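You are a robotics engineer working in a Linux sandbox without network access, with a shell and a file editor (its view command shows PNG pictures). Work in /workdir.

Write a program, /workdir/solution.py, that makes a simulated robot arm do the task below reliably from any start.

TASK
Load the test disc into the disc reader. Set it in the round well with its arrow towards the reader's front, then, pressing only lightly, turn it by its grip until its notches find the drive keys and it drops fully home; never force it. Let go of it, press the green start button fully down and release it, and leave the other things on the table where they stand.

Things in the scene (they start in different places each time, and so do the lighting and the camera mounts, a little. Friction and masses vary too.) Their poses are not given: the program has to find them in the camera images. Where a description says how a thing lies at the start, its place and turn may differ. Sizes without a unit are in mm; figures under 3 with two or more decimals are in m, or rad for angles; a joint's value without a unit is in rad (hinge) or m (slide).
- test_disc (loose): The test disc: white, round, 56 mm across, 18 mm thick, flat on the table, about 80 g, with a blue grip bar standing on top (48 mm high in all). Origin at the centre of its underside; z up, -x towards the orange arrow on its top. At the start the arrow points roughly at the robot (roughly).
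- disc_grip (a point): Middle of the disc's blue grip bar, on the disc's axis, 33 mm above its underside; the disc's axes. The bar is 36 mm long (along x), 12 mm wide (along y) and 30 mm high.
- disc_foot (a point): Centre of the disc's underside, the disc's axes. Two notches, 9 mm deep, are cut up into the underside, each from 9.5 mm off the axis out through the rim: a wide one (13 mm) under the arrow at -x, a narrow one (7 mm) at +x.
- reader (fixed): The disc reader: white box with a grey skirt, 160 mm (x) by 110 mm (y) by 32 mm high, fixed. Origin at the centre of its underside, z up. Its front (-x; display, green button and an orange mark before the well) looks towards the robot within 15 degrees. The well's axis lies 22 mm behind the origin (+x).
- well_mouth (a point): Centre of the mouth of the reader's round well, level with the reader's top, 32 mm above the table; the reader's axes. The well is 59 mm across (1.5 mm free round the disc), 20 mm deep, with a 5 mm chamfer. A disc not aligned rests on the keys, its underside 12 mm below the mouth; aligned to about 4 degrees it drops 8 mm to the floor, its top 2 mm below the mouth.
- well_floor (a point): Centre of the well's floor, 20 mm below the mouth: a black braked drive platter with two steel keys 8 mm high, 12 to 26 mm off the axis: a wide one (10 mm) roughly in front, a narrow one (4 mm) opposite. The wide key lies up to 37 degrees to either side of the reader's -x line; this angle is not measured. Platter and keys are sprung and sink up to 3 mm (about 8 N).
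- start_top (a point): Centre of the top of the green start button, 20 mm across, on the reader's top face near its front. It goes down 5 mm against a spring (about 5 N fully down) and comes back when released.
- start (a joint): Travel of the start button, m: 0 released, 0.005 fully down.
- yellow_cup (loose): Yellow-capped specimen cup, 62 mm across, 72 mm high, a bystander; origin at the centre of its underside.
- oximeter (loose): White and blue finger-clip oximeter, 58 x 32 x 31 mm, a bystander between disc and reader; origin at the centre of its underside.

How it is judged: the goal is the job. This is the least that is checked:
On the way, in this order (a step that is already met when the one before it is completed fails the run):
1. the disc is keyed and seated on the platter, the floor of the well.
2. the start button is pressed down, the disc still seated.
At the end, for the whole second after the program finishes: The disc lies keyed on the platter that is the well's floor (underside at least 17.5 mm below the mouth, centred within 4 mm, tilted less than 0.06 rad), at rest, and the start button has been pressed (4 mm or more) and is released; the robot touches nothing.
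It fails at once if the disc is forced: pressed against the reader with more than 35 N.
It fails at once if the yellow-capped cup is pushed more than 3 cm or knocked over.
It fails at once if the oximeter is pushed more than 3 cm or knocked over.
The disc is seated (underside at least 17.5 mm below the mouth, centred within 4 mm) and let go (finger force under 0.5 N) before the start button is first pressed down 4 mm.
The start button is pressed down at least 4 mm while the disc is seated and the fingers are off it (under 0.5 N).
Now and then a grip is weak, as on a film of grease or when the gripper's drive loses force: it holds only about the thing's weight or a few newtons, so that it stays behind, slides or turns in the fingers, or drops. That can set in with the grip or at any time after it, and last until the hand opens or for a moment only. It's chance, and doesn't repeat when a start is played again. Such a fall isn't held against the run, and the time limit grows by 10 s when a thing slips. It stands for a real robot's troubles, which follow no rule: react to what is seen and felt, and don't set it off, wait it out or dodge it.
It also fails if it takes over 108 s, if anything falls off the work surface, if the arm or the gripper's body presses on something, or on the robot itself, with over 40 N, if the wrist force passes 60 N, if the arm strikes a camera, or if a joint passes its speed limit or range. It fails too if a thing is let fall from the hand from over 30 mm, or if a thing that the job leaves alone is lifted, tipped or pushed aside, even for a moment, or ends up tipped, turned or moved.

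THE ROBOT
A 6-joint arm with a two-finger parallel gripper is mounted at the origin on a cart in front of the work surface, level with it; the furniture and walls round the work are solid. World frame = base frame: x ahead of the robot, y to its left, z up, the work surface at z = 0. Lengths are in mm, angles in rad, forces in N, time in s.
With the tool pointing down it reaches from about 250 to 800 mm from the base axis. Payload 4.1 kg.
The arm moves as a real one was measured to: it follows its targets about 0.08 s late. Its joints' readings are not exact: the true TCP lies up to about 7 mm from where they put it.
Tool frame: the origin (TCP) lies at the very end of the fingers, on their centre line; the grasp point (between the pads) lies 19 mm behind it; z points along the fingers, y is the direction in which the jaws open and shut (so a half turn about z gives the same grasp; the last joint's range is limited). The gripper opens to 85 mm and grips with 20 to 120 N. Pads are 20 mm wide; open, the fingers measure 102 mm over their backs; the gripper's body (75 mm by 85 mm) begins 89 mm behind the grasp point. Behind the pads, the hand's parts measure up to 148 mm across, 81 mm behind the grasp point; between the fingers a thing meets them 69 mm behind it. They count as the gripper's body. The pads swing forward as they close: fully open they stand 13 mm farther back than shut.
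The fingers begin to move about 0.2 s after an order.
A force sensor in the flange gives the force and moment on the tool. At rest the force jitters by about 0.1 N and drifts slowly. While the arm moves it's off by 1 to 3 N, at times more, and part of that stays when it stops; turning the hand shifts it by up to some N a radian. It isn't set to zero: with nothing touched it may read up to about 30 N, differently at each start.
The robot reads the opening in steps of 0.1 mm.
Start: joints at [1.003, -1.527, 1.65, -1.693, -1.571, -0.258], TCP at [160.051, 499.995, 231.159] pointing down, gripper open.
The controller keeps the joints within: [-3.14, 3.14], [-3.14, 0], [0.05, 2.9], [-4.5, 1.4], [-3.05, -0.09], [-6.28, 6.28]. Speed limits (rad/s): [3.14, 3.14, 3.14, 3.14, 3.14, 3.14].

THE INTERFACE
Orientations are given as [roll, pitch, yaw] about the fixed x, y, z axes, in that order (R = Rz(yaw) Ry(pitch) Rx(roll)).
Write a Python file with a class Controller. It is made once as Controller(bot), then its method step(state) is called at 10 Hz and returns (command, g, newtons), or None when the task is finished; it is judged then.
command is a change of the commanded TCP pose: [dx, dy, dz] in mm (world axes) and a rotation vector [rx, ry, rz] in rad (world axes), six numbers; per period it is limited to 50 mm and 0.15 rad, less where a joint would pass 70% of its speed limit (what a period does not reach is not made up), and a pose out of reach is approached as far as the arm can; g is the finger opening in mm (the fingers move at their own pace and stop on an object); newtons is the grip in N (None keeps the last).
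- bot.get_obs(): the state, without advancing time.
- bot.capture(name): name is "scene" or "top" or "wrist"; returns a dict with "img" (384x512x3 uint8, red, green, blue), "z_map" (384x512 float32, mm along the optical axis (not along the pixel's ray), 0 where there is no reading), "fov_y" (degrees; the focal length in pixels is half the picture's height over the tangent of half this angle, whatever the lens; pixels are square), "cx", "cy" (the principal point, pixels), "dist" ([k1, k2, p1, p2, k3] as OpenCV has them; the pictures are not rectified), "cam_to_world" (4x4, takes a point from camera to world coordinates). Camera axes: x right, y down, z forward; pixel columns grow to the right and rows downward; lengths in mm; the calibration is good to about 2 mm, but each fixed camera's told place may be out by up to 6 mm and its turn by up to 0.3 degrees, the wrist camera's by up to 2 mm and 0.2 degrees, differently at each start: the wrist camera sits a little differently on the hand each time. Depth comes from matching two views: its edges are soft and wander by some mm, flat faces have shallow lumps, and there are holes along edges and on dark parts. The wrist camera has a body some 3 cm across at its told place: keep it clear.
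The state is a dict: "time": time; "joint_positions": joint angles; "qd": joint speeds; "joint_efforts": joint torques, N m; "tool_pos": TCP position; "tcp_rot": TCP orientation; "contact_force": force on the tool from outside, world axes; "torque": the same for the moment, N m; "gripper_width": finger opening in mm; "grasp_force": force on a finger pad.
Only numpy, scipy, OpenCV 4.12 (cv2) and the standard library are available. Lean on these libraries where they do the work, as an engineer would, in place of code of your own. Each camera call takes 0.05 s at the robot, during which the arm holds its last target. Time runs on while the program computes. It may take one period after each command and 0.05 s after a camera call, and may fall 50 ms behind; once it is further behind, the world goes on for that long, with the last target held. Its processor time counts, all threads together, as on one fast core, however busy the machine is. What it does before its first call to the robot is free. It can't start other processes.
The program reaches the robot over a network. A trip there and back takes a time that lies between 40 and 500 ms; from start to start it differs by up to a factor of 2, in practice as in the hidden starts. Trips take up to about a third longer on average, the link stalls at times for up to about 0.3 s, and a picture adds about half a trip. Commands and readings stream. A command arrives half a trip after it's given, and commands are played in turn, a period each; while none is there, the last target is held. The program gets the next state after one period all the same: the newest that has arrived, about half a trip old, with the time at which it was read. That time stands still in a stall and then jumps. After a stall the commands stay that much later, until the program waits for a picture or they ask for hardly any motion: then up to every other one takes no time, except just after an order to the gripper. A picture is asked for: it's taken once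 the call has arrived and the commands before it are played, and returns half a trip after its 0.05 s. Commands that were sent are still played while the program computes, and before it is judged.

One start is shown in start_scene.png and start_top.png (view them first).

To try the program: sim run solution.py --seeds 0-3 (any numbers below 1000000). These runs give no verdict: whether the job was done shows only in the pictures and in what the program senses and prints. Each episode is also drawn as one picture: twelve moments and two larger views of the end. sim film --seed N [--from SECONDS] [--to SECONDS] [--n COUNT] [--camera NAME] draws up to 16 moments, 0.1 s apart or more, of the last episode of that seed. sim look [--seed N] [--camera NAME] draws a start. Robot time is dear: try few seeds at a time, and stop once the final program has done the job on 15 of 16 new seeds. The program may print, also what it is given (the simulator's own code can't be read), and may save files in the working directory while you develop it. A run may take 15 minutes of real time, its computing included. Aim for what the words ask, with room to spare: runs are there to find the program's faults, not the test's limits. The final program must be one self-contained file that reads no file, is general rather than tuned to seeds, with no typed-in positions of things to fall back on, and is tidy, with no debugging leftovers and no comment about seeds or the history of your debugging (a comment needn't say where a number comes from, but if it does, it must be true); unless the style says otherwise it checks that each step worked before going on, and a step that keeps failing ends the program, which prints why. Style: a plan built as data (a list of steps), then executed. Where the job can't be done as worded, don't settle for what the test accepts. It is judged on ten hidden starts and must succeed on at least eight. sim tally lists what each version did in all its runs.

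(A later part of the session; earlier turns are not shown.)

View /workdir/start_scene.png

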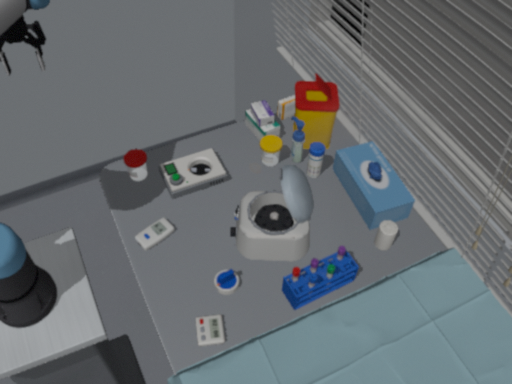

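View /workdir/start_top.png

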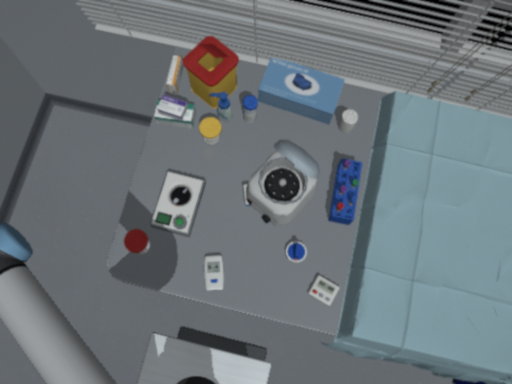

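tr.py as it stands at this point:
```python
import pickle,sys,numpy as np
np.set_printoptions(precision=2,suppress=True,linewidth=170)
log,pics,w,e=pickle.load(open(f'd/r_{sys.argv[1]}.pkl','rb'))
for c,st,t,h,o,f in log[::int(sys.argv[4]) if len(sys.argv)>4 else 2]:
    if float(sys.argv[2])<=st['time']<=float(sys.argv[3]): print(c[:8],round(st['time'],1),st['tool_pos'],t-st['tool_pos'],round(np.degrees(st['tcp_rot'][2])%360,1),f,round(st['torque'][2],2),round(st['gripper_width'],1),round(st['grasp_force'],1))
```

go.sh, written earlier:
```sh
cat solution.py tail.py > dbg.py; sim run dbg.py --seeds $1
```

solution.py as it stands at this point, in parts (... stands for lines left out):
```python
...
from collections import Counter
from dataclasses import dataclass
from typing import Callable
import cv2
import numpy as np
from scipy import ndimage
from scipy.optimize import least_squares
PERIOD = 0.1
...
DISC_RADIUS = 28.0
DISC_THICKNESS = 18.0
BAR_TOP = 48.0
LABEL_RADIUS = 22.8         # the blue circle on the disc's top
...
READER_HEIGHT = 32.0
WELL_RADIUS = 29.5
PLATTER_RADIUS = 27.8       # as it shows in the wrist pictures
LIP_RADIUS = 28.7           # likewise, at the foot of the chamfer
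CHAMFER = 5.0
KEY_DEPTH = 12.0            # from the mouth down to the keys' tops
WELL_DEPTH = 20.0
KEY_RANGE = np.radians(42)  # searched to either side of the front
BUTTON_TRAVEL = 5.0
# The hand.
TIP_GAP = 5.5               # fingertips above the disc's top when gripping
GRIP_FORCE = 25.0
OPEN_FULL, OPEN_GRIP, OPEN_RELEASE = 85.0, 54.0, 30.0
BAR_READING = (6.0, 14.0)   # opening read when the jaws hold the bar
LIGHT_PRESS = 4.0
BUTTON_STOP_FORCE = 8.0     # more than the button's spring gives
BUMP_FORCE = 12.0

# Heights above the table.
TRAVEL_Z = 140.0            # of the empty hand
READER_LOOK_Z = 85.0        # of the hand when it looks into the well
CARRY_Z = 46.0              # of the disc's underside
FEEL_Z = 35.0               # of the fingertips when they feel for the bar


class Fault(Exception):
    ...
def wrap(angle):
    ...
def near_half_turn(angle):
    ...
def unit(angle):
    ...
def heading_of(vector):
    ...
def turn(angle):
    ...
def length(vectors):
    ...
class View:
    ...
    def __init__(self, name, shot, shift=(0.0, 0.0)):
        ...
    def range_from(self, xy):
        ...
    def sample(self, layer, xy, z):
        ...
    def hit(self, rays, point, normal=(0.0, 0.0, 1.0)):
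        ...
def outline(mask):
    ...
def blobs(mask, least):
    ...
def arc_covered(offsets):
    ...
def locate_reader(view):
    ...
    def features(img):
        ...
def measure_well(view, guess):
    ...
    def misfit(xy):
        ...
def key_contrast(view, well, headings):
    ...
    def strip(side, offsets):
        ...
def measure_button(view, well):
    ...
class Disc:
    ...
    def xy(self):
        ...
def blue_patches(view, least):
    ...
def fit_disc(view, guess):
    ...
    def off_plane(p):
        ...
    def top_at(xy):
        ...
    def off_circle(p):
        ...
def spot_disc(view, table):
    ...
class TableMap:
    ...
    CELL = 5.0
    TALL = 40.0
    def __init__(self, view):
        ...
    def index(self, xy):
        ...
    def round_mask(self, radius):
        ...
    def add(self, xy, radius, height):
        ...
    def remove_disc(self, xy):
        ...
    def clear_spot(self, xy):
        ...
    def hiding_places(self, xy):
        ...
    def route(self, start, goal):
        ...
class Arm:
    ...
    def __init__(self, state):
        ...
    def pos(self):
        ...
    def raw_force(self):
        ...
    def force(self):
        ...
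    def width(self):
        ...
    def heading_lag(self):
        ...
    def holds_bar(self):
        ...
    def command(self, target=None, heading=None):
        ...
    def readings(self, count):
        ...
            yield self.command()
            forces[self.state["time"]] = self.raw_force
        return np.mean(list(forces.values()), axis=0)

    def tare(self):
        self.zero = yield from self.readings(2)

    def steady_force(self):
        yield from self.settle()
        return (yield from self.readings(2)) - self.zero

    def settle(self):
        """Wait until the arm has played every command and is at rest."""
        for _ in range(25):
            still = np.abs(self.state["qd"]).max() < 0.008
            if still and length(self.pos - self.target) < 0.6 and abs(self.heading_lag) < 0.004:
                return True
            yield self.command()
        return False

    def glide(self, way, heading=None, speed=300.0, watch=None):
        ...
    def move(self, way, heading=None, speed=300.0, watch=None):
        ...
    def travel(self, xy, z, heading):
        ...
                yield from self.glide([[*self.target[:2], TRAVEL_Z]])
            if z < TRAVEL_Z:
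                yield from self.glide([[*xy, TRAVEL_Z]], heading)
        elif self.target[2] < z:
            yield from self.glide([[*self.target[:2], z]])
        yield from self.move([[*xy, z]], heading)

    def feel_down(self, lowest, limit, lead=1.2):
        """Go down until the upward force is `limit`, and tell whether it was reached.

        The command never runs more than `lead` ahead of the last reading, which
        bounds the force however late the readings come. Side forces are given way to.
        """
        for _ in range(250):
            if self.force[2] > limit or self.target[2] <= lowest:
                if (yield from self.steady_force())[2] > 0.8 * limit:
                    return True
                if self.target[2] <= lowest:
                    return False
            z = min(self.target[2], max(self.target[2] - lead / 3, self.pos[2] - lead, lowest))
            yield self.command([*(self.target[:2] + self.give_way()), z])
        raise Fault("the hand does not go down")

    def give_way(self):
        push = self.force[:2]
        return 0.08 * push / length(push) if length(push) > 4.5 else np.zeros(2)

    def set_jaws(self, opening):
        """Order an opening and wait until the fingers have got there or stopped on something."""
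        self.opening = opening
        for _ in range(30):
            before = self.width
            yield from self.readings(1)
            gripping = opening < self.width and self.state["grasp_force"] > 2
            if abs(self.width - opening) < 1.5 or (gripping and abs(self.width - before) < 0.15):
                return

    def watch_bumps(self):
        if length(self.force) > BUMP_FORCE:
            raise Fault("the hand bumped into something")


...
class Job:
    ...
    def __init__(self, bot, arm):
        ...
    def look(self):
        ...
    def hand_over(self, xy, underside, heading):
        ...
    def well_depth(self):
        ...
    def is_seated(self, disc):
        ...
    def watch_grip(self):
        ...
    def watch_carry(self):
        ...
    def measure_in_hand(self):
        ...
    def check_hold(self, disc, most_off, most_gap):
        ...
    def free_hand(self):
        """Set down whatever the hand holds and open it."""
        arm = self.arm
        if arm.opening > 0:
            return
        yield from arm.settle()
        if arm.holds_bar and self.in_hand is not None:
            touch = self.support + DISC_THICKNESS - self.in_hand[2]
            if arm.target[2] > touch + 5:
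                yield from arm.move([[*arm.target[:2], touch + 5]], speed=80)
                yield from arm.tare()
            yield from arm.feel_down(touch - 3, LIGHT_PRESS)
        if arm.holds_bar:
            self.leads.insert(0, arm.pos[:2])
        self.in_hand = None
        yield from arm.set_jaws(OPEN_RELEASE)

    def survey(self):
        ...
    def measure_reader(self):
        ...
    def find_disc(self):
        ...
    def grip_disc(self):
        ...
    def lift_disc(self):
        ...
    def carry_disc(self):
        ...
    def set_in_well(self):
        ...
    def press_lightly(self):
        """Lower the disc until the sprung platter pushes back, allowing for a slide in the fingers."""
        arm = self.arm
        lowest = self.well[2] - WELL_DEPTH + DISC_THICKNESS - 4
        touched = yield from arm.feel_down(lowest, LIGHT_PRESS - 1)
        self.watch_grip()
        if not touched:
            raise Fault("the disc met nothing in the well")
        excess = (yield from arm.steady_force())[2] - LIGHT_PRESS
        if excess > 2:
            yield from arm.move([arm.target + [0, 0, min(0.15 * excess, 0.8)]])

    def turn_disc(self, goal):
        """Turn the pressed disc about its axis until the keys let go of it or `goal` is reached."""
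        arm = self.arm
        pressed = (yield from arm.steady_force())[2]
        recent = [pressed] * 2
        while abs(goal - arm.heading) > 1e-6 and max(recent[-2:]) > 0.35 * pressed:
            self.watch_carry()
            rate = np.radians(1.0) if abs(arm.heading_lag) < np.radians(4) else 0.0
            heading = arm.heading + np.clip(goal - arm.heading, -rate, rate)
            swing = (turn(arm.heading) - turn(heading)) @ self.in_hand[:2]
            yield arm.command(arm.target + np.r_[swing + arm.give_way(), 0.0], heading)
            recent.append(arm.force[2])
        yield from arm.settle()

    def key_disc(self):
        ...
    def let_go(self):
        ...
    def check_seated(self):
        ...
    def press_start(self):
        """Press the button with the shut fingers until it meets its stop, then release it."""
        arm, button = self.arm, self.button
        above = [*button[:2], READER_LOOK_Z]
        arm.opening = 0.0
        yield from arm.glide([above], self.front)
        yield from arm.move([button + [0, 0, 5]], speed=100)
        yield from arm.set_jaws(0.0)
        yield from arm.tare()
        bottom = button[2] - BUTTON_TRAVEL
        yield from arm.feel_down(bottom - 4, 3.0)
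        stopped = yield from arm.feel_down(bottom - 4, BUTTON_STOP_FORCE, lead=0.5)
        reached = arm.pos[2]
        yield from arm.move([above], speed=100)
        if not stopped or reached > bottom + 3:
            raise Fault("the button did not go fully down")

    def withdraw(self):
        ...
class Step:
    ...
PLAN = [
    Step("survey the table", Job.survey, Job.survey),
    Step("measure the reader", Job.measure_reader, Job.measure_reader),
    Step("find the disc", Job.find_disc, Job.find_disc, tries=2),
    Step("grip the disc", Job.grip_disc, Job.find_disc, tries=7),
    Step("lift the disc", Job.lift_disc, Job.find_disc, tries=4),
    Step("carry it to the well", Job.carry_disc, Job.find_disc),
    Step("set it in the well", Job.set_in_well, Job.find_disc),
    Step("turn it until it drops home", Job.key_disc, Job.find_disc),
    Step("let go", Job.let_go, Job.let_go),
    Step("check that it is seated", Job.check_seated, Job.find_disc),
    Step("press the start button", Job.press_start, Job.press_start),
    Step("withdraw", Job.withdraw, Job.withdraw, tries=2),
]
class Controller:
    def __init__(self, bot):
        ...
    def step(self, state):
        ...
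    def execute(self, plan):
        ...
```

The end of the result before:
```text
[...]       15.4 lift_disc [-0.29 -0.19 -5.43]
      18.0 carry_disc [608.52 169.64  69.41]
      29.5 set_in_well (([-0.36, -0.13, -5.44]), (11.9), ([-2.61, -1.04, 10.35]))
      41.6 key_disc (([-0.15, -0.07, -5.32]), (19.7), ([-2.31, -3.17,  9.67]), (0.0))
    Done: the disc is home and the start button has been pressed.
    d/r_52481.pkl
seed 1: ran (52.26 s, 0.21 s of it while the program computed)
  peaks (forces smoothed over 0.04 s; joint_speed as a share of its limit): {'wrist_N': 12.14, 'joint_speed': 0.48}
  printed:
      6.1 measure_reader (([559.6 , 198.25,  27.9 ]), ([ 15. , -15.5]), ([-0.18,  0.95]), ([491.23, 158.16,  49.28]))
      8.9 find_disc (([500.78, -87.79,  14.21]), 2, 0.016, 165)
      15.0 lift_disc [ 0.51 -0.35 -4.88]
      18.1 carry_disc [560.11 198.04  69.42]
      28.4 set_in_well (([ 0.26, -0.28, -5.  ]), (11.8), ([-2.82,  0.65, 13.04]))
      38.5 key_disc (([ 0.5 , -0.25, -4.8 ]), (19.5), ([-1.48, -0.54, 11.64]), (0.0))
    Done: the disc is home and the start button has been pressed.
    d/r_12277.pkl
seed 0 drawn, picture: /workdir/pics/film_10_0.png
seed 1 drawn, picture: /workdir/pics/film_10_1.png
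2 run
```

```bash
cd /workdir; python tr.py 52481 18 56
```

View /workdir/pics/film_10_0.png

```text
set it i 18.5 [608.52 169.63  69.43] [ -0.     0.06 -13.07] 165.0 [-0.65  5.35  0.2 ] -0.07 10.3 27.1
set it i 18.7 [608.62 169.65  67.06] [ -0.11   0.05 -13.14] 165.0 [-1.26  4.98  0.96] -0.05 10.3 27.1
set it i 18.9 [608.5  169.68  57.53] [ 0.01  0.02 -3.6 ] 165.0 [-0.12  5.63 -0.62] -0.04 10.3 27.1
set it i 19.1 [608.41 169.69  53.8 ] [0.1  0.01 0.12] 165.0 [-0.33  5.16  0.28] -0.03 10.3 27.1
set it i 19.4 [608.45 169.7   53.84] [ 0.06  0.   -0.32] 165.0 [ 0.06 -0.07 -0.09] -0.04 10.3 27.1
set it i 19.6 [608.46 169.7   53.85] [ 0.05  0.   -1.13] 165.0 [ 0.03 -0.15 -0.29] -0.04 10.3 27.1
set it i 19.8 [608.47 169.7   53.48] [ 0.04  0.   -1.2 ] 165.0 [-0.22 -0.17  0.22] -0.04 10.3 27.1
set it i 19.9 [608.46 169.7   52.89] [ 0.05 -0.   -1.2 ] 165.0 [-0.47 -0.2   0.15] -0.03 10.3 27.1
set it i 20.1 [608.47 169.7   52.34] [ 0.04  0.   -1.2 ] 165.0 [-0.32  0.14  0.49] -0.04 10.3 27.1
set it i 20.3 [608.46 169.7   51.65] [ 0.05  0.   -1.2 ] 165.0 [-0.1  -0.58  0.13] -0.05 10.3 27.1
set it i 20.5 [608.46 169.69  51.08] [ 0.05  0.01 -1.2 ] 165.0 [ 0.47 -0.59  0.06] -0.05 10.3 27.1
set it i 20.7 [608.46 169.7   50.47] [ 0.05  0.   -1.2 ] 165.0 [ 0.34  0.02 -0.34] -0.04 10.3 27.1
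set it i 20.9 [608.46 169.7   49.97] [ 0.05  0.   -1.2 ] 165.0 [-0.23 -0.25 -0.34] -0.06 10.3 27.1
set it i 21.1 [608.46 169.7   49.22] [ 0.05  0.   -1.2 ] 165.0 [-0.08 -0.11  0.14] -0.05 10.3 27.1
set it i 21.3 [608.46 169.69  48.77] [ 0.05  0.01 -1.2 ] 165.0 [-0.45  0.1   0.31] -0.05 10.3 27.1
set it i 21.6 [608.46 169.7   47.99] [ 0.05  0.   -1.02] 165.0 [-0.5   0.68 -0.2 ] -0.05 10.3 27.1
set it i 21.8 [608.47 169.7   47.52] [ 0.05  0.   -1.2 ] 165.0 [ 0.03  0.94 -0.58] -0.04 10.3 27.1
set it i 21.9 [608.47 169.7   47.06] [ 0.05  0.   -1.2 ] 165.0 [-0.12  0.16  0.49] -0.04 10.3 27.1
set it i 22.1 [608.46 169.7   46.28] [ 0.05  0.   -1.11] 165.0 [-0.42  0.2  -0.17] -0.04 10.3 27.1
set it i 22.3 [608.46 169.7   45.85] [ 0.05  0.   -1.17] 165.0 [-0.08  0.31 -0.02] -0.05 10.3 27.1
set it i 22.5 [608.47 169.7   45.43] [ 0.04  0.01 -1.2 ] 165.0 [-0.02  0.3   0.11] -0.04 10.3 27.1
set it i 22.8 [608.45 169.7   44.55] [ 0.06  0.   -1.11] 165.0 [ 0.16 -0.07 -0.58] -0.03 10.3 27.1
set it i 22.9 [608.46 169.71  44.11] [ 0.05 -0.   -1.2 ] 165.0 [-0.06  0.24  0.05] -0.05 10.3 27.1
set it i 23.1 [608.46 169.7   43.44] [ 0.05  0.   -1.2 ] 165.0 [-0.34 -0.72  0.58] -0.03 10.3 27.1
set it i 23.4 [608.46 169.7   42.79] [ 0.05  0.   -1.2 ] 165.0 [-0.27  0.06 -0.02] -0.06 10.3 27.1
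set it i 23.5 [608.46 169.7   42.23] [ 0.05 -0.   -1.2 ] 165.0 [-0.37  0.13  0.17] -0.04 10.3 27.1
set it i 23.7 [608.46 169.71  41.55] [ 0.05 -0.   -1.2 ] 165.0 [-0.56 -0.99  0.11] -0.04 10.3 27.1
set it i 23.9 [608.49 169.7   41.07] [ 0.02  0.   -1.2 ] 165.0 [-0.51 -0.62  0.48] -0.06 10.3 27.2
set it i 24.1 [608.58 169.72  40.79] [-0.07 -0.02 -0.91] 165.0 [-1.53 -0.57  3.83] -0.06 10.3 27.6
set it i 24.3 [608.88 169.74  40.68] [-0.37 -0.04 -0.81] 165.0 [-2.43 -1.19 10.57] -0.04 10.3 28.2
set it i 24.5 [608.89 169.74  40.68] [-0.38 -0.03 -0.81] 165.0 [-2.62 -1.23 10.41] -0.04 10.3 28.2
set it i 24.7 [608.89 169.75  40.69] [-0.38 -0.05 -0.82] 165.0 [-2.69 -1.1  10.33] -0.04 10.3 28.2
set it i 24.9 [608.88 169.75  40.68] [-0.37 -0.05 -0.81] 165.0 [-2.52 -1.19 10.35] -0.05 10.3 28.2
set it i 25.1 [608.88 169.75  40.68] [-0.37 -0.05 -0.81] 165.0 [-2.63 -1.09 10.28] -0.05 10.3 28.2
set it i 25.3 [608.88 169.75  40.69] [-0.37 -0.05 -0.82] 165.0 [-2.58 -1.09 10.64] -0.02 10.3 28.2
set it i 25.5 [608.89 169.74  40.69] [-0.38 -0.04 -0.82] 165.0 [-2.68 -1.01 10.5 ] -0.04 10.3 28.2
set it i 25.7 [608.89 169.75  40.68] [-0.38 -0.05 -0.81] 165.0 [-2.65 -1.14 10.68] -0.03 10.3 28.2
set it i 25.8 [608.88 169.75  40.68] [-0.37 -0.04 -0.81] 165.0 [-2.5  -0.88 10.52] -0.04 10.3 28.2
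set it i 26.1 [608.88 169.75  40.68] [-0.37 -0.05 -0.81] 165.0 [-2.63 -1.04 10.46] -0.06 10.3 28.2
set it i 26.3 [608.89 169.76  40.68] [-0.38 -0.05 -0.81] 165.0 [-2.83 -1.11 10.5 ] -0.03 10.3 28.2
set it i 26.6 [608.88 169.75  40.68] [-0.37 -0.05 -0.81] 165.0 [-2.69 -1.31 10.28] -0.04 10.3 28.2
set it i 26.8 [608.88 169.75  40.68] [-0.37 -0.04 -0.81] 165.0 [-2.7  -1.1  10.49] -0.06 10.3 28.2
set it i 26.9 [608.89 169.76  40.68] [-0.38 -0.05 -0.81] 165.0 [-2.71 -1.2  10.47] -0.03 10.3 28.2
set it i 27.1 [608.88 169.74  40.68] [-0.37 -0.04 -0.81] 165.0 [-2.66 -1.19 10.52] -0.05 10.3 28.2
set it i 27.3 [608.88 169.75  40.68] [-0.37 -0.05 -0.81] 165.0 [-2.47 -1.   10.66] -0.04 10.3 28.2
set it i 27.6 [608.89 169.74  40.69] [-0.37 -0.04 -0.82] 165.0 [-2.8  -1.14 10.47] -0.04 10.3 28.2
set it i 27.8 [608.88 169.76  40.68] [-0.37 -0.05 -0.81] 165.0 [-2.74 -1.19 10.44] -0.05 10.3 28.2
set it i 27.9 [608.88 169.76  40.68] [-0.37 -0.05 -0.81] 165.0 [-2.61 -1.25 10.64] -0.06 10.3 28.2
set it i 28.1 [608.88 169.76  40.68] [-0.37 -0.05 -0.81] 165.0 [-2.74 -1.01 10.39] -0.05 10.3 28.2
set it i 28.3 [608.88 169.75  40.68] [-0.37 -0.05 -0.81] 165.0 [-2.79 -0.96 10.61] -0.04 10.3 28.2
set it i 28.4 [608.89 169.76  40.68] [-0.37 -0.05 -0.81] 165.0 [-2.93 -0.9  10.67] -0.05 10.3 28.2
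set it i 28.8 [608.88 169.76  40.68] [-0.37 -0.05 -0.81] 165.0 [-2.79 -1.1  10.31] -0.03 10.3 28.2
set it i 28.9 [608.89 169.76  40.69] [-0.38 -0.05 -0.82] 165.0 [-2.56 -1.04 10.41] -0.05 10.3 28.2
set it i 29.1 [608.88 169.74  40.68] [-0.37 -0.04 -0.81] 165.0 [-2.54 -1.18 10.51] -0.05 10.3 28.2
set it i 29.4 [608.88 169.75  40.68] [-0.37 -0.04 -0.81] 165.0 [-2.55 -0.98 10.75] -0.05 10.3 28.2
turn it  29.5 [608.89 169.76  40.68] [-0.38 -0.05 -0.01] 165.0 [-2.61 -1.04 10.35] -0.06 10.3 28.2
turn it  30.1 [608.69 169.73  40.87] [-0.18 -0.03 -0.2 ] 165.0 [ 0.28 -0.31  2.31] -0.06 10.3 27.3
turn it  30.4 [608.68 169.73  40.85] [-0.16 -0.04 -0.18] 165.0 [ 0.26 -0.29  2.23] -0.04 10.3 27.3
turn it  30.5 [608.67 169.73  40.86] [-0.16 -0.05 -0.19] 165.2 [-0.08  0.11  2.18] -0.05 10.3 27.3
turn it  30.7 [608.61 169.78  40.85] [-0.1  -0.1  -0.18] 167.0 [-0.3   0.42  2.95] -0.04 10.3 27.3
turn it  31.0 [608.61 169.76  40.84] [-0.1  -0.09 -0.17] 169.6 [-1.19 -0.69  2.95] -0.06 10.3 27.3
turn it  31.2 [608.61 169.76  40.84] [-0.09 -0.1  -0.17] 171.0 [-0.38 -0.24  2.68] -0.05 10.3 27.3
turn it  31.3 [608.61 169.74  40.83] [-0.09 -0.08 -0.16] 172.4 [-0.68 -1.16  2.8 ] -0.05 10.3 27.3
turn it  31.5 [608.62 169.69  40.83] [-0.1  -0.05 -0.15] 174.4 [-0.47 -1.21  3.02] -0.05 10.3 27.3
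turn it  31.8 [608.62 169.67  40.83] [-0.1  -0.04 -0.15] 176.6 [-0.75 -1.08  2.48] -0.06 10.3 27.4
turn it  31.8 [608.62 169.65  40.83] [-0.1  -0.02 -0.16] 177.1 [ 0.05 -1.65  2.85] -0.04 10.3 27.4
turn it  32.1 [608.63 169.64  40.81] [-0.1  -0.02 -0.14] 180.0 [-0.32 -2.37  2.51] -0.05 10.3 27.3
turn it  32.3 [608.62 169.63  40.8 ] [-0.09 -0.02 -0.13] 181.6 [-0.6  -2.28  1.88] -0.04 10.3 27.3
turn it  32.5 [608.61 169.62  40.79] [-0.07 -0.02 -0.12] 183.5 [-0.35 -2.99  1.74] -0.05 10.3 27.3
turn it  32.8 [608.56 169.6   40.72] [-0.02 -0.   -0.05] 185.7 [ 0.14 -2.94  2.01] -0.03 10.3 27.2
turn it  33.0 [608.48 169.61  40.6 ] [ 0.06 -0.01  0.07] 187.8 [ 0.05 -3.5  -0.06] -0.04 10.3 27.1
turn it  33.1 [608.48 169.61  40.59] [ 0.06 -0.01  0.08] 189.3 [ 0.53 -2.69 -0.3 ] -0.04 10.3 27.1
turn it  33.3 [608.49 169.6   40.6 ] [ 0.05 -0.   -0.73] 189.5 [ 0.46 -3.19  0.22] -0.02 10.3 27.1
turn it  33.5 [608.48 169.59  40.59] [ 0.06  0.   -1.2 ] 189.5 [ 0.37 -3.2   0.24] -0.03 10.3 27.1
turn it  33.8 [608.49 169.59  39.88] [ 0.05  0.01 -1.2 ] 189.5 [ 0.26 -2.91 -0.26] -0.03 10.3 27.1
turn it  33.9 [608.47 169.59  39.36] [ 0.07  0.   -1.2 ] 189.5 [-0.09 -3.78  0.81] -0.03 10.3 27.1
turn it  34.2 [608.47 169.6   38.68] [ 0.06  0.   -1.16] 189.5 [ 0.03 -3.52  0.73] -0.02 10.3 27.1
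turn it  34.4 [608.49 169.6   38.16] [ 0.05 -0.   -1.2 ] 189.5 [ 0.86 -3.62  0.17] -0.02 10.3 27.1
turn it  34.5 [608.49 169.6   37.6 ] [ 0.05 -0.   -1.14] 189.5 [ 0.03 -3.17  0.84] -0.04 10.3 27.1
turn it  34.7 [608.49 169.6   37.21] [ 0.05 -0.   -1.2 ] 189.5 [ 0.34 -3.09  0.9 ] -0.03 10.3 27.1
turn it  35.0 [608.5  169.59  36.66] [ 0.04  0.01 -1.2 ] 189.5 [ 0.53 -3.6   0.23] -0.01 10.3 27.1
turn it  35.2 [608.47 169.6   36.01] [ 0.07  0.   -1.2 ] 189.5 [ 0.54 -3.46 -0.38] -0.02 10.3 27.1
turn it  35.4 [608.49 169.59  35.32] [ 0.05  0.   -1.1 ] 189.5 [ 0.12 -3.55  0.11] -0.04 10.3 27.1
turn it  35.6 [608.48 169.59  34.69] [ 0.06  0.   -1.2 ] 189.5 [-0.01 -4.16  0.05] -0.03 10.3 27.1
turn it  35.8 [608.49 169.59  34.07] [ 0.05  0.01 -1.15] 189.5 [ 0.11 -3.7   0.01] -0.04 10.3 27.1
turn it  35.9 [608.48 169.6   33.47] [ 0.06  0.   -1.2 ] 189.5 [-0.78 -3.88  0.5 ] -0.03 10.3 27.1
turn it  36.1 [608.54 169.6   32.88] [ 0.   -0.   -0.88] 189.5 [-0.57 -2.94  3.45] -0.04 10.3 27.4
turn it  36.3 [608.81 169.63  32.76] [-0.28 -0.03 -0.76] 189.5 [-1.59 -3.2   8.18] -0.03 10.3 27.8
turn it  36.5 [608.92 169.63  32.73] [-0.38 -0.04 -0.74] 189.5 [-2.17 -3.32  9.58] -0.04 10.3 28.0
turn it  36.8 [608.92 169.64  32.74] [-0.38 -0.04 -0.75] 189.5 [-2.56 -3.48  9.64] -0.04 10.3 28.0
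turn it  36.9 [608.92 169.63  32.73] [-0.38 -0.04 -0.74] 189.5 [-2.23 -3.29  9.63] -0.04 10.3 28.0
turn it  37.1 [608.92 169.63  32.73] [-0.38 -0.03 -0.73] 189.5 [-2.43 -3.44  9.75] -0.02 10.3 28.0
turn it  37.3 [608.92 169.63  32.74] [-0.38 -0.04 -0.74] 189.5 [-2.4  -3.34  9.65] -0.06 10.3 28.0
turn it  37.5 [608.92 169.64  32.74] [-0.38 -0.04 -0.74] 189.5 [-2.35 -3.39  9.74] -0.04 10.3 28.0
turn it  37.8 [608.92 169.64  32.73] [-0.38 -0.04 -0.73] 189.5 [-2.37 -3.42  9.7 ] -0.03 10.3 28.0
turn it  37.9 [608.92 169.64  32.74] [-0.38 -0.04 -0.74] 189.5 [-2.3  -3.63  9.62] -0.03 10.3 28.0
turn it  38.2 [608.92 169.64  32.73] [-0.38 -0.04 -0.73] 189.5 [-2.27 -3.57  9.58] -0.03 10.3 28.0
turn it  38.3 [608.92 169.64  32.73] [-0.38 -0.04 -0.73] 189.5 [-2.24 -3.47  9.5 ] -0.04 10.3 28.0
turn it  38.6 [608.92 169.63  32.74] [-0.38 -0.04 -0.74] 189.5 [-2.23 -3.68  9.62] -0.04 10.3 28.0
turn it  38.7 [608.92 169.64  32.74] [-0.38 -0.04 -0.74] 189.5 [-2.35 -3.31  9.91] -0.04 10.3 28.0
turn it  39.0 [608.93 169.64  32.74] [-0.39 -0.04 -0.75] 189.5 [-2.03 -3.41  9.77] -0.03 10.3 28.0
turn it  39.1 [608.91 169.63  32.73] [-0.37 -0.04 -0.73] 189.5 [-2.23 -3.31  9.8 ] -0.03 10.3 28.0
turn it  39.4 [608.92 169.63  32.74] [-0.38 -0.04 -0.75] 189.5 [-2.3  -3.46  9.61] -0.04 10.3 28.0
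turn it  39.5 [608.91 169.63  32.73] [-0.37 -0.04 -0.73] 189.5 [-2.25 -3.46  9.53] -0.02 10.3 28.0
turn it  39.8 [608.91 169.63  32.73] [-0.37 -0.04 -0.73] 189.5 [-2.4  -3.45  9.82] -0.03 10.3 28.0
turn it  40.0 [608.92 169.63  32.72] [-0.38 -0.04 -0.73] 189.5 [-2.23 -3.36  9.77] -0.03 10.3 28.0
turn it  40.1 [608.92 169.65  32.73] [-0.38 -0.05 -0.73] 189.5 [-2.42 -3.32  9.66] -0.03 10.3 28.0
turn it  40.4 [608.92 169.63  32.74] [-0.38 -0.04 -0.74] 189.5 [-2.24 -3.29  9.66] -0.02 10.3 28.0
turn it  40.5 [608.92 169.63  32.73] [-0.38 -0.04 -0.73] 189.5 [-2.39 -3.4   9.74] -0.04 10.3 28.0
turn it  40.8 [608.91 169.64  32.72] [-0.37 -0.04 -0.73] 189.5 [-2.18 -3.29  9.64] -0.03 10.3 28.0
turn it  40.9 [608.91 169.63  32.73] [-0.37 -0.04 -0.73] 189.5 [-2.35 -3.18  9.75] -0.03 10.3 28.0
turn it  41.1 [608.92 169.64  32.74] [-0.38 -0.04 -0.74] 189.5 [-2.39 -3.09  9.97] -0.03 10.3 28.0
turn it  41.4 [608.92 169.64  32.74] [-0.38 -0.04 -0.74] 189.5 [-2.25 -3.32  9.54] -0.04 10.3 28.0
turn it  41.6 [608.92 169.63  32.73] [-0.38 -0.03  0.07] 189.5 [-2.35 -3.14  9.82] -0.05 10.3 28.0
let go 42.2 [608.63 169.6   32.89] [-0.09 -0.    1.11] 189.5 [ 0.45 -3.32  1.15] -0.01 10.3 27.2
let go 42.3 [608.6  169.61  32.95] [-0.06 -0.01  1.05] 189.5 [ 0.25 -3.63  0.56] -0.05 10.3 27.2
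let go 42.6 [608.49 169.6   33.93] [ 0.05 -0.    0.07] 189.5 [ 0.33 -3.36  0.24] -0.03 10.3 27.1
let go 42.8 [608.53 169.6   33.99] [ 0.01 -0.    3.78] 189.5 [ 0.61 -3.31  0.69] -0.03 29.8 0.0
let go 43.0 [608.53 169.6   33.99] [ 0.01 -0.   25.51] 189.5 [ 0.53 -3.28  0.67] -0.03 30.0 0.0
let go 43.2 [608.37 169.58  37.27] [ 0.17  0.02 43.95] 189.5 [-0.2  -2.17 -1.15] -0.04 30.0 0.0
let go 43.4 [608.52 169.6   58.07] [ 0.02 -0.   26.93] 189.5 [ 0.28 -2.75 -0.52] -0.02 30.0 0.0
let go 43.6 [608.74 169.62  79.79] [-0.2  -0.02  5.21] 189.5 [ 0.26 -3.41  0.35] -0.02 30.0 0.0
let go 43.8 [608.62 169.61  85.08] [-0.08 -0.01 -0.08] 189.5 [-0.41 -3.09  0.18] -0.05 30.0 0.0
press th 44.4 [608.54 169.61  85.  ] [-12.23  -0.77  -0.  ] 189.5 [-0.13 -3.27 -0.17] -0.03 30.0 0.0
press th 44.6 [607.71 169.52  84.96] [-38.33  -2.37   0.04] 189.2 [ 0.62 -4.43  0.33] -0.05 30.0 0.0
press th 44.8 [593.19 168.6   84.93] [-50.72  -3.13   0.07] 184.6 [ 0.26 -1.87 -0.77] -0.03 15.3 0.0
press th 45.0 [568.56 167.09  85.02] [-38.33  -2.38  -0.02] 177.0 [ 0.78 -1.4   0.46] -0.03 0.0 0.0
press th 45.2 [539.98 165.34  85.08] [ -9.74  -0.64 -10.49] 168.1 [-0.6   0.18  0.14] -0.03 0.0 0.0
press th 45.5 [530.61 164.77  84.21] [ -0.38  -0.06 -25.72] 165.1 [-0.27 -0.77 -0.1 ] -0.05 0.0 0.0
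press th 45.6 [530.41 164.75  79.57] [ -0.18  -0.04 -24.16] 165.0 [-1.08 -1.29  1.61] -0.05 0.0 0.0
press th 45.9 [530.1  164.7   58.95] [ 0.14  0.01 -3.54] 165.0 [ 0.4  -0.06  0.31] -0.06 0.0 0.0
press th 46.0 [530.14 164.7   55.38] [0.1  0.01 0.03] 165.0 [-0.2  -0.02  0.1 ] -0.05 0.0 0.0
press th 46.2 [530.23 164.71  55.41] [ 0. -0. -0.] 165.0 [-0.51 -0.12  0.47] -0.06 0.0 0.0
press th 46.5 [530.23 164.71  55.41] [ 0.  -0.  -0.4] 165.0 [-0.08 -0.    0.04] -0.04 0.0 0.0
press th 46.6 [530.23 164.7   55.4 ] [-0.    0.   -1.19] 165.0 [-0.02 -0.04  0.12] -0.04 0.0 0.0
press th 46.8 [530.24 164.7   55.12] [-0.01  0.   -1.2 ] 165.0 [ 0.43 -0.02  0.07] -0.04 0.0 0.0
press th 47.0 [530.24 164.71  54.39] [-0.   -0.   -1.17] 165.0 [ 0.05  0.3  -0.14] -0.04 0.0 0.0
press th 47.2 [530.24 164.71  54.03] [-0.01 -0.   -1.2 ] 165.0 [-0.16  0.74 -0.03] -0.06 0.0 0.0
press th 47.4 [530.24 164.7   53.46] [-0.   0.  -1.2] 165.0 [-0.09  0.39  0.66] -0.06 0.0 0.0
press th 47.6 [530.23 164.71  52.8 ] [ 0.01 -0.   -1.2 ] 165.0 [-0.06 -0.11  0.16] -0.04 0.0 0.0
press th 47.8 [530.23 164.71  52.39] [ 0.  -0.  -1.2] 165.0 [ 0.23 -0.49  0.29] -0.07 0.0 0.0
press th 48.0 [530.23 164.7   51.61] [ 0.   0.  -1.2] 165.0 [0.96 0.06 0.18] -0.03 0.0 0.0
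press th 48.2 [530.24 164.71  51.16] [-0.  -0.  -1.2] 165.0 [-0.05 -0.36  0.22] -0.04 0.0 0.0
press th 48.5 [530.25 164.71  50.47] [-0.01  0.   -1.2 ] 165.0 [ 0.02 -0.03  1.53] -0.04 0.0 0.7
press th 48.6 [530.25 164.72  50.12] [-0.01 -0.01 -1.2 ] 165.0 [-0.47 -0.42  1.86] -0.05 0.0 0.8
press th 48.8 [530.25 164.72  49.42] [-0.01 -0.02 -1.2 ] 165.0 [-0.33  0.53  2.91] -0.05 0.0 1.0
press th 49.0 [530.26 164.72  49.01] [-0.03 -0.01 -1.2 ] 165.0 [-0.63  0.38  2.81] -0.05 0.0 1.2
press th 49.2 [530.25 164.72  48.45] [-0.01 -0.01 -0.64] 165.0 [-1.48  0.72  3.47] -0.04 0.0 1.4
press th 49.5 [530.26 164.71  48.01] [-0.02 -0.01 -0.2 ] 165.0 [-1.12  0.23  3.75] -0.04 0.0 1.5
press th 49.6 [530.25 164.72  47.95] [-0.02 -0.01 -0.48] 165.0 [-1.22  0.08  3.36] -0.05 0.0 1.5
press th 49.8 [530.26 164.72  47.97] [-0.03 -0.01 -0.52] 165.0 [-1.24  0.12  3.55] -0.05 0.0 1.5
press th 50.0 [530.26 164.72  47.67] [-0.03 -0.01 -0.5 ] 165.0 [-0.89  0.28  3.57] -0.04 0.0 1.6
press th 50.2 [530.25 164.72  47.61] [-0.02 -0.01 -0.5 ] 165.0 [-0.9  -0.01  3.79] -0.03 0.0 1.7
press th 50.5 [530.26 164.72  47.39] [-0.02 -0.01 -0.49] 165.0 [-0.77  0.02  3.56] -0.05 0.0 1.7
press th 50.6 [530.25 164.72  47.29] [-0.01 -0.01 -0.5 ] 165.0 [-1.22  0.02  3.59] -0.05 0.0 1.8
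press th 50.7 [530.25 164.72  47.25] [-0.02 -0.02 -0.5 ] 165.0 [-1.31 -0.    3.72] -0.04 0.0 1.8
press th 51.0 [530.26 164.72  46.99] [-0.03 -0.02 -0.5 ] 165.0 [-1.37 -0.18  3.72] -0.05 0.0 1.9
press th 51.2 [530.26 164.73  46.94] [-0.02 -0.02 -0.5 ] 165.0 [-1.44 -0.18  3.73] -0.05 0.0 1.9
press th 51.4 [530.25 164.72  46.73] [-0.02 -0.02 -0.5 ] 165.0 [-1.6  -0.03  3.69] -0.06 0.0 2.0
press th 51.6 [530.27 164.72  46.64] [-0.03 -0.02 -0.5 ] 165.0 [-1.31 -0.01  4.29] -0.06 0.0 2.0
press th 51.8 [530.26 164.73  46.48] [-0.02 -0.02 -0.5 ] 165.0 [-1.51 -0.27  4.04] -0.02 0.0 2.1
press th 52.0 [530.26 164.73  46.35] [-0.02 -0.02 -0.5 ] 165.0 [-1.9  -0.33  3.7 ] -0.05 0.0 2.1
press th 52.2 [530.26 164.72  46.25] [-0.03 -0.02 -0.5 ] 165.0 [-1.9  -0.38  3.37] -0.04 0.0 2.1
press th 52.5 [530.25 164.72  46.06] [-0.01 -0.02 -0.5 ] 165.0 [-1.96 -0.7   3.81] -0.04 0.0 2.2
press th 52.6 [530.26 164.73  45.98] [-0.02 -0.02 -0.5 ] 165.0 [-1.9 -0.7  3.7] -0.04 0.0 2.2
press th 52.8 [530.25 164.72  45.81] [-0.02 -0.02 -0.5 ] 165.0 [-1.61 -0.71  3.79] -0.06 0.0 2.3
press th 53.0 [530.26 164.72  45.73] [-0.02 -0.02 -0.5 ] 165.0 [-1.8  -0.5   3.99] -0.05 0.0 2.3
press th 53.2 [530.26 164.72  45.59] [-0.03 -0.01 -0.5 ] 165.0 [-1.54 -0.62  4.65] -0.04 0.0 2.4
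press th 53.4 [530.26 164.73  45.49] [-0.03 -0.02 -0.5 ] 165.0 [-2.11 -0.23  5.03] -0.03 0.0 2.6
press th 53.6 [530.28 164.73  45.45] [-0.04 -0.02 -0.5 ] 165.0 [-2.85 -0.42  6.76] -0.03 0.0 3.5
press th 53.8 [530.29 164.74  45.41] [-0.05 -0.03 -0.46] 165.0 [-3.71 -0.69  8.36] -0.03 0.0 4.3
press th 54.0 [530.29 164.74  45.4 ] [-0.06 -0.04  7.5 ] 165.0 [-4.03 -0.83  8.83] -0.03 0.0 4.5
press th 54.2 [530.26 164.73  45.46] [-0.02 -0.02 23.78] 165.0 [-3.18 -0.61  7.06] -0.05 0.0 3.5
press th 54.4 [530.2  164.71  49.67] [ 0.03 -0.   33.11] 165.0 [0.68 0.76 1.92] -0.03 0.0 0.9
press th 54.6 [530.24 164.71  66.15] [-0.   -0.   18.85] 165.0 [-0.09 -0.17 -0.41] -0.06 0.0 0.0
press th 54.8 [530.32 164.72  80.23] [-0.08 -0.01  4.77] 165.0 [ 0.27 -0.16 -0.61] -0.04 0.0 0.0
withdraw 55.0 [530.3  164.72  85.04] [2.64 0.16 1.85] 165.0 [-0.43  0.17 -1.34] -0.06 0.0 0.0
withdraw 55.2 [530.24 164.71  85.  ] [20.39  1.3  14.26] 165.0 [ 0.03  0.17 -1.13] -0.04 0.0 0.0
withdraw 55.4 [531.56 164.82  85.94] [44.54  2.82 31.13] 165.0 [-0.04  0.02 -0.62] -0.03 0.0 0.0
withdraw 55.6 [546.93 165.82  96.68] [52.03  3.28 36.38] 165.0 [-0.83 -0.64 -0.82] -0.03 19.7 0.0
withdraw 55.8 [571.46 167.35 113.8 ] [37.43  2.39 26.2 ] 165.0 [-0.65  1.01  0.62] -0.06 49.7 0.0
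```

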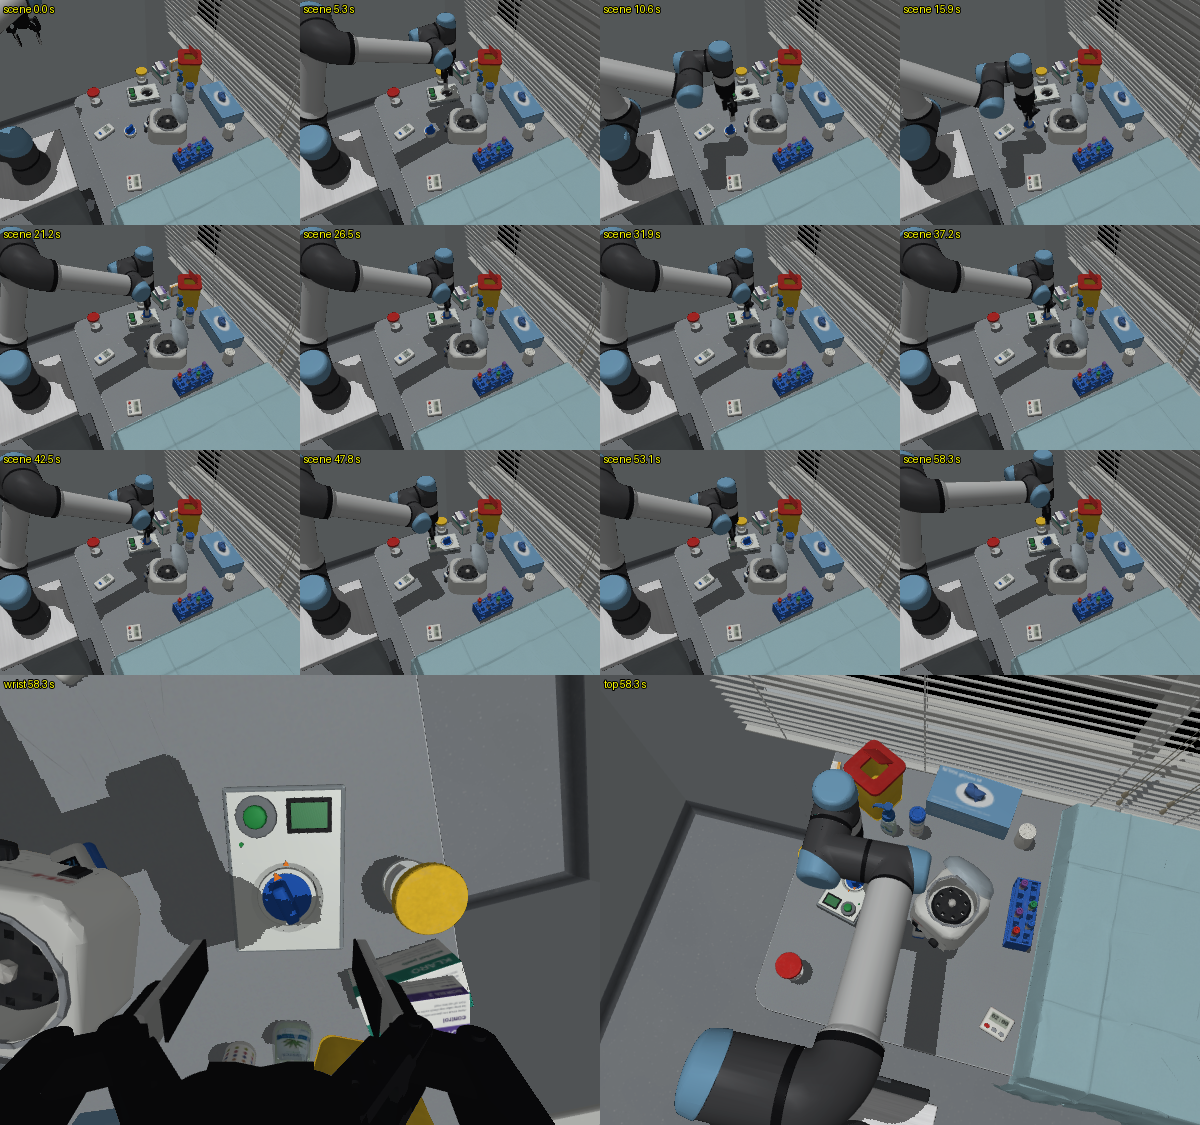

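```bash
cd /workdir; cat > ed.py <<'E'
s=open('solution.py').read()
def rep(a,b):
    global s
    assert s.count(a)==1,(s.count(a),a);s=s.replace(a,b)
def between(a,b,new):
    global s
    i=s.index(a);j=s.index(b,i);s=s[:i]+new+s[j:]
def save(): open('solution.py','w').write(s)
E
python - <<'E'
from ed import *
rep('BUMP_FORCE = 12.0\n','BUMP_FORCE = 12.0\nSTIFFNESS = 10.0            # N per mm that the command runs past a contact\n')
rep('''    def steady_force(self):
        yield from self.settle()
''','''    def steady_force(self):
        """The force once the last small commands have taken effect."""
        yield from self.readings(3)
        yield from self.settle()
''')
rep('''            if still and length(self.pos - self.target) < 0.6 and abs(self.heading_lag) < 0.004:''','''            slack = 0.6 + max(self.force[2], 0) / STIFFNESS
            if still and length(self.pos - self.target) < slack and abs(self.heading_lag) < 0.004:''')
between('    def feel_down(','    def set_jaws','''    def feel_down(self, lowest, limit, expected, most_lead=1.7):
        """Go down until the upward force is `limit`; return that force, or None at `lowest`.

        The command runs only a little ahead of the last reading, and least near the
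        heights where contact is `expected`. That bounds the force however late the
        readings come. Side forces are given way to.
        """
        for _ in range(250):
            if self.force[2] > limit or self.target[2] <= lowest:
                force = (yield from self.steady_force())[2]
                if force > 0.8 * limit:
                    return force
                if self.target[2] <= lowest:
                    return None
            least_lead = 0.5 + 0.6 * max(self.force[2], 0) / STIFFNESS
            lead = max(least_lead, min(most_lead, *(abs(self.pos[2] - z) for z in expected)))
            z = min(self.target[2], max(self.target[2] - lead / 3, self.pos[2] - lead, lowest))
            yield self.command([*(self.target[:2] + self.give_way()), z])
        raise Fault("the hand does not go down")

    def give_way(self):
        push = self.force[:2]
        return 0.1 * push / length(push) if length(push) > 5 else np.zeros(2)

''')
rep('''        if length(self.force) > BUMP_FORCE:
            raise Fault("the hand bumped into something")
''','''        """Raise on a sudden force, while following the sensor's sideways drift as the hand turns."""
        if length(self.force) > BUMP_FORCE:
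            raise Fault("the hand bumped into something")
        self.zero = self.zero + 0.15 * self.force * [1, 1, 0]
''')
rep('feel_down(touch - 3, LIGHT_PRESS)','feel_down(touch - 3, LIGHT_PRESS, [touch])')
between('        touched = yield from arm.feel_down','    def turn_disc','''        stops = [self.hand_over(self.well[:2], self.well[2] - depth, arm.heading)[2]
                 for depth in (KEY_DEPTH, WELL_DEPTH)]
        force = yield from arm.feel_down(lowest, 0.75 * LIGHT_PRESS, stops)
        self.watch_grip()
        if force is None:
            raise Fault("the disc met nothing in the well")
        yield arm.command(arm.target + [0, 0, (force - LIGHT_PRESS) / STIFFNESS])

''')
rep('''        pressed = (yield from arm.steady_force())[2]
''','''        pressed = (yield from arm.readings(2))[2] - arm.zero[2]
''')
rep('''        yield from arm.feel_down(bottom - 4, 3.0)
        stopped = yield from arm.feel_down(bottom - 4, BUTTON_STOP_FORCE, lead=0.5)
''','''        force = yield from arm.feel_down(bottom - 4, BUTTON_STOP_FORCE, [bottom], most_lead=1.1)
''')
rep('if not stopped or','if force is None or')
rep('button + [0, 0, 5]','button + [0, 0, 3.5]')
save()
E
sh go.sh 12; sh go.sh 21;sh go.sh 24; sh go.sh 26
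```

```text
seed 12: ran (52.51 s, 0.23 s of it while the program computed)
  peaks (forces smoothed over 0.04 s; joint_speed as a share of its limit): {'wrist_N': 17.73, 'joint_speed': 0.42}
  printed:
      6.1 measure_reader (([507.93, 132.11,  29.02]), ([-12.,  -8.]), ([ 1.5 , -0.12]), ([429.42, 120.59,  50.53]))
      8.7 find_disc (([539.91, -76.61,  29.5 ]), None, 0.0, 0)
    15.3 s, lift the disc: the disc sits badly in the fingers
      22.2 find_disc (([461.5 , -96.26,  15.56]), -7, 0.017, 285)
      27.6 lift_disc [-0.33 -0.3  -5.26]
      30.1 carry_disc [507.47 131.86  69.42]
      34.8 set_in_well (([-0.27, -0.33, -5.13]), (11.7), ([-2.55, -0.48,  7.93]))
      39.8 key_disc (([-0.27, -0.21, -5.12]), (19.6), ([-1.87,  0.26,  9.51]), (0.0))
    Done: the disc is home and the start button has been pressed.
    d/r_45721.pkl
seed 12 drawn, picture: /workdir/pics/film_11_12.png
1 run
seed 21: ran (44.66 s, 0.17 s of it while the program computed)
  peaks (forces smoothed over 0.04 s; joint_speed as a share of its limit): {'wrist_N': 22.31, 'joint_speed': 0.47}
  printed:
      6.5 measure_reader (([529.42,  96.87,  28.98]), ([9. , 6.5]), ([ 1.54, -0.88]), ([457.83,  63.29,  50.18]))
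      10.7 find_disc (([ 560.5 , -129.53,   15.44]), None, 0.0, 110)
      17.3 lift_disc [ 0.   -0.08 -5.26]
      21.4 carry_disc [529.32  96.8   72.13]
      26.7 set_in_well (([-0.2 , -0.05, -5.2 ]), (11.8), ([-1.33, -0.39,  4.17]))
      31.6 key_disc (([-0.09, -0.11, -5.25]), (19.7), ([-0.09, -0.89,  4.8 ]), (0.0))
    Done: the disc is home and the start button has been pressed.
    d/r_66396.pkl
seed 21 drawn, picture: /workdir/pics/film_12_21.png
1 run
seed 24: ran (16.15 s, 0.12 s of it while the program computed)
  peaks (forces smoothed over 0.04 s; joint_speed as a share of its limit): {'wrist_N': 0.68, 'joint_speed': 0.42}
  printed:
    6.5 s, measure the reader: the well's outline does not fit
    10.6 s, measure the reader: the well's outline does not fit
    14.4 s, measure the reader: the well's outline does not fit
    Stopped: 'measure the reader' failed 3 times.
    d/r_13326.pkl
seed 24 drawn, picture: /workdir/pics/film_13_24.png
1 run
seed 26: ran (39.64 s, 0.16 s of it while the program computed)
  peaks (forces smoothed over 0.04 s; joint_speed as a share of its limit): {'wrist_N': 22.89, 'joint_speed': 0.44}
  printed:
      6.5 measure_reader (([526.63,  33.77,  27.74]), ([ 6. , 23.5]), ([-1.02, -0.09]), ([453.75,   2.03,  49.06]))
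      9.0 find_disc (([ 480.19, -181.67,   13.86]), -3, 0.014, 280)
      14.1 lift_disc [-0.19 -0.16 -4.75]
      17.9 carry_disc [526.36  33.61  70.37]
      22.3 set_in_well (([-0.21, -0.13, -4.75]), (11.6), ([-2.01, -0.24,  5.86]))
      28.6 key_disc (([-0.15, -0.19, -4.68]), (19.5), ([-1.67,  0.08,  8.  ]), (-1.5))
    Done: the disc is home and the start button has been pressed.
    d/r_53361.pkl
seed 26 drawn, picture: /workdir/pics/film_14_26.png
1 run
```

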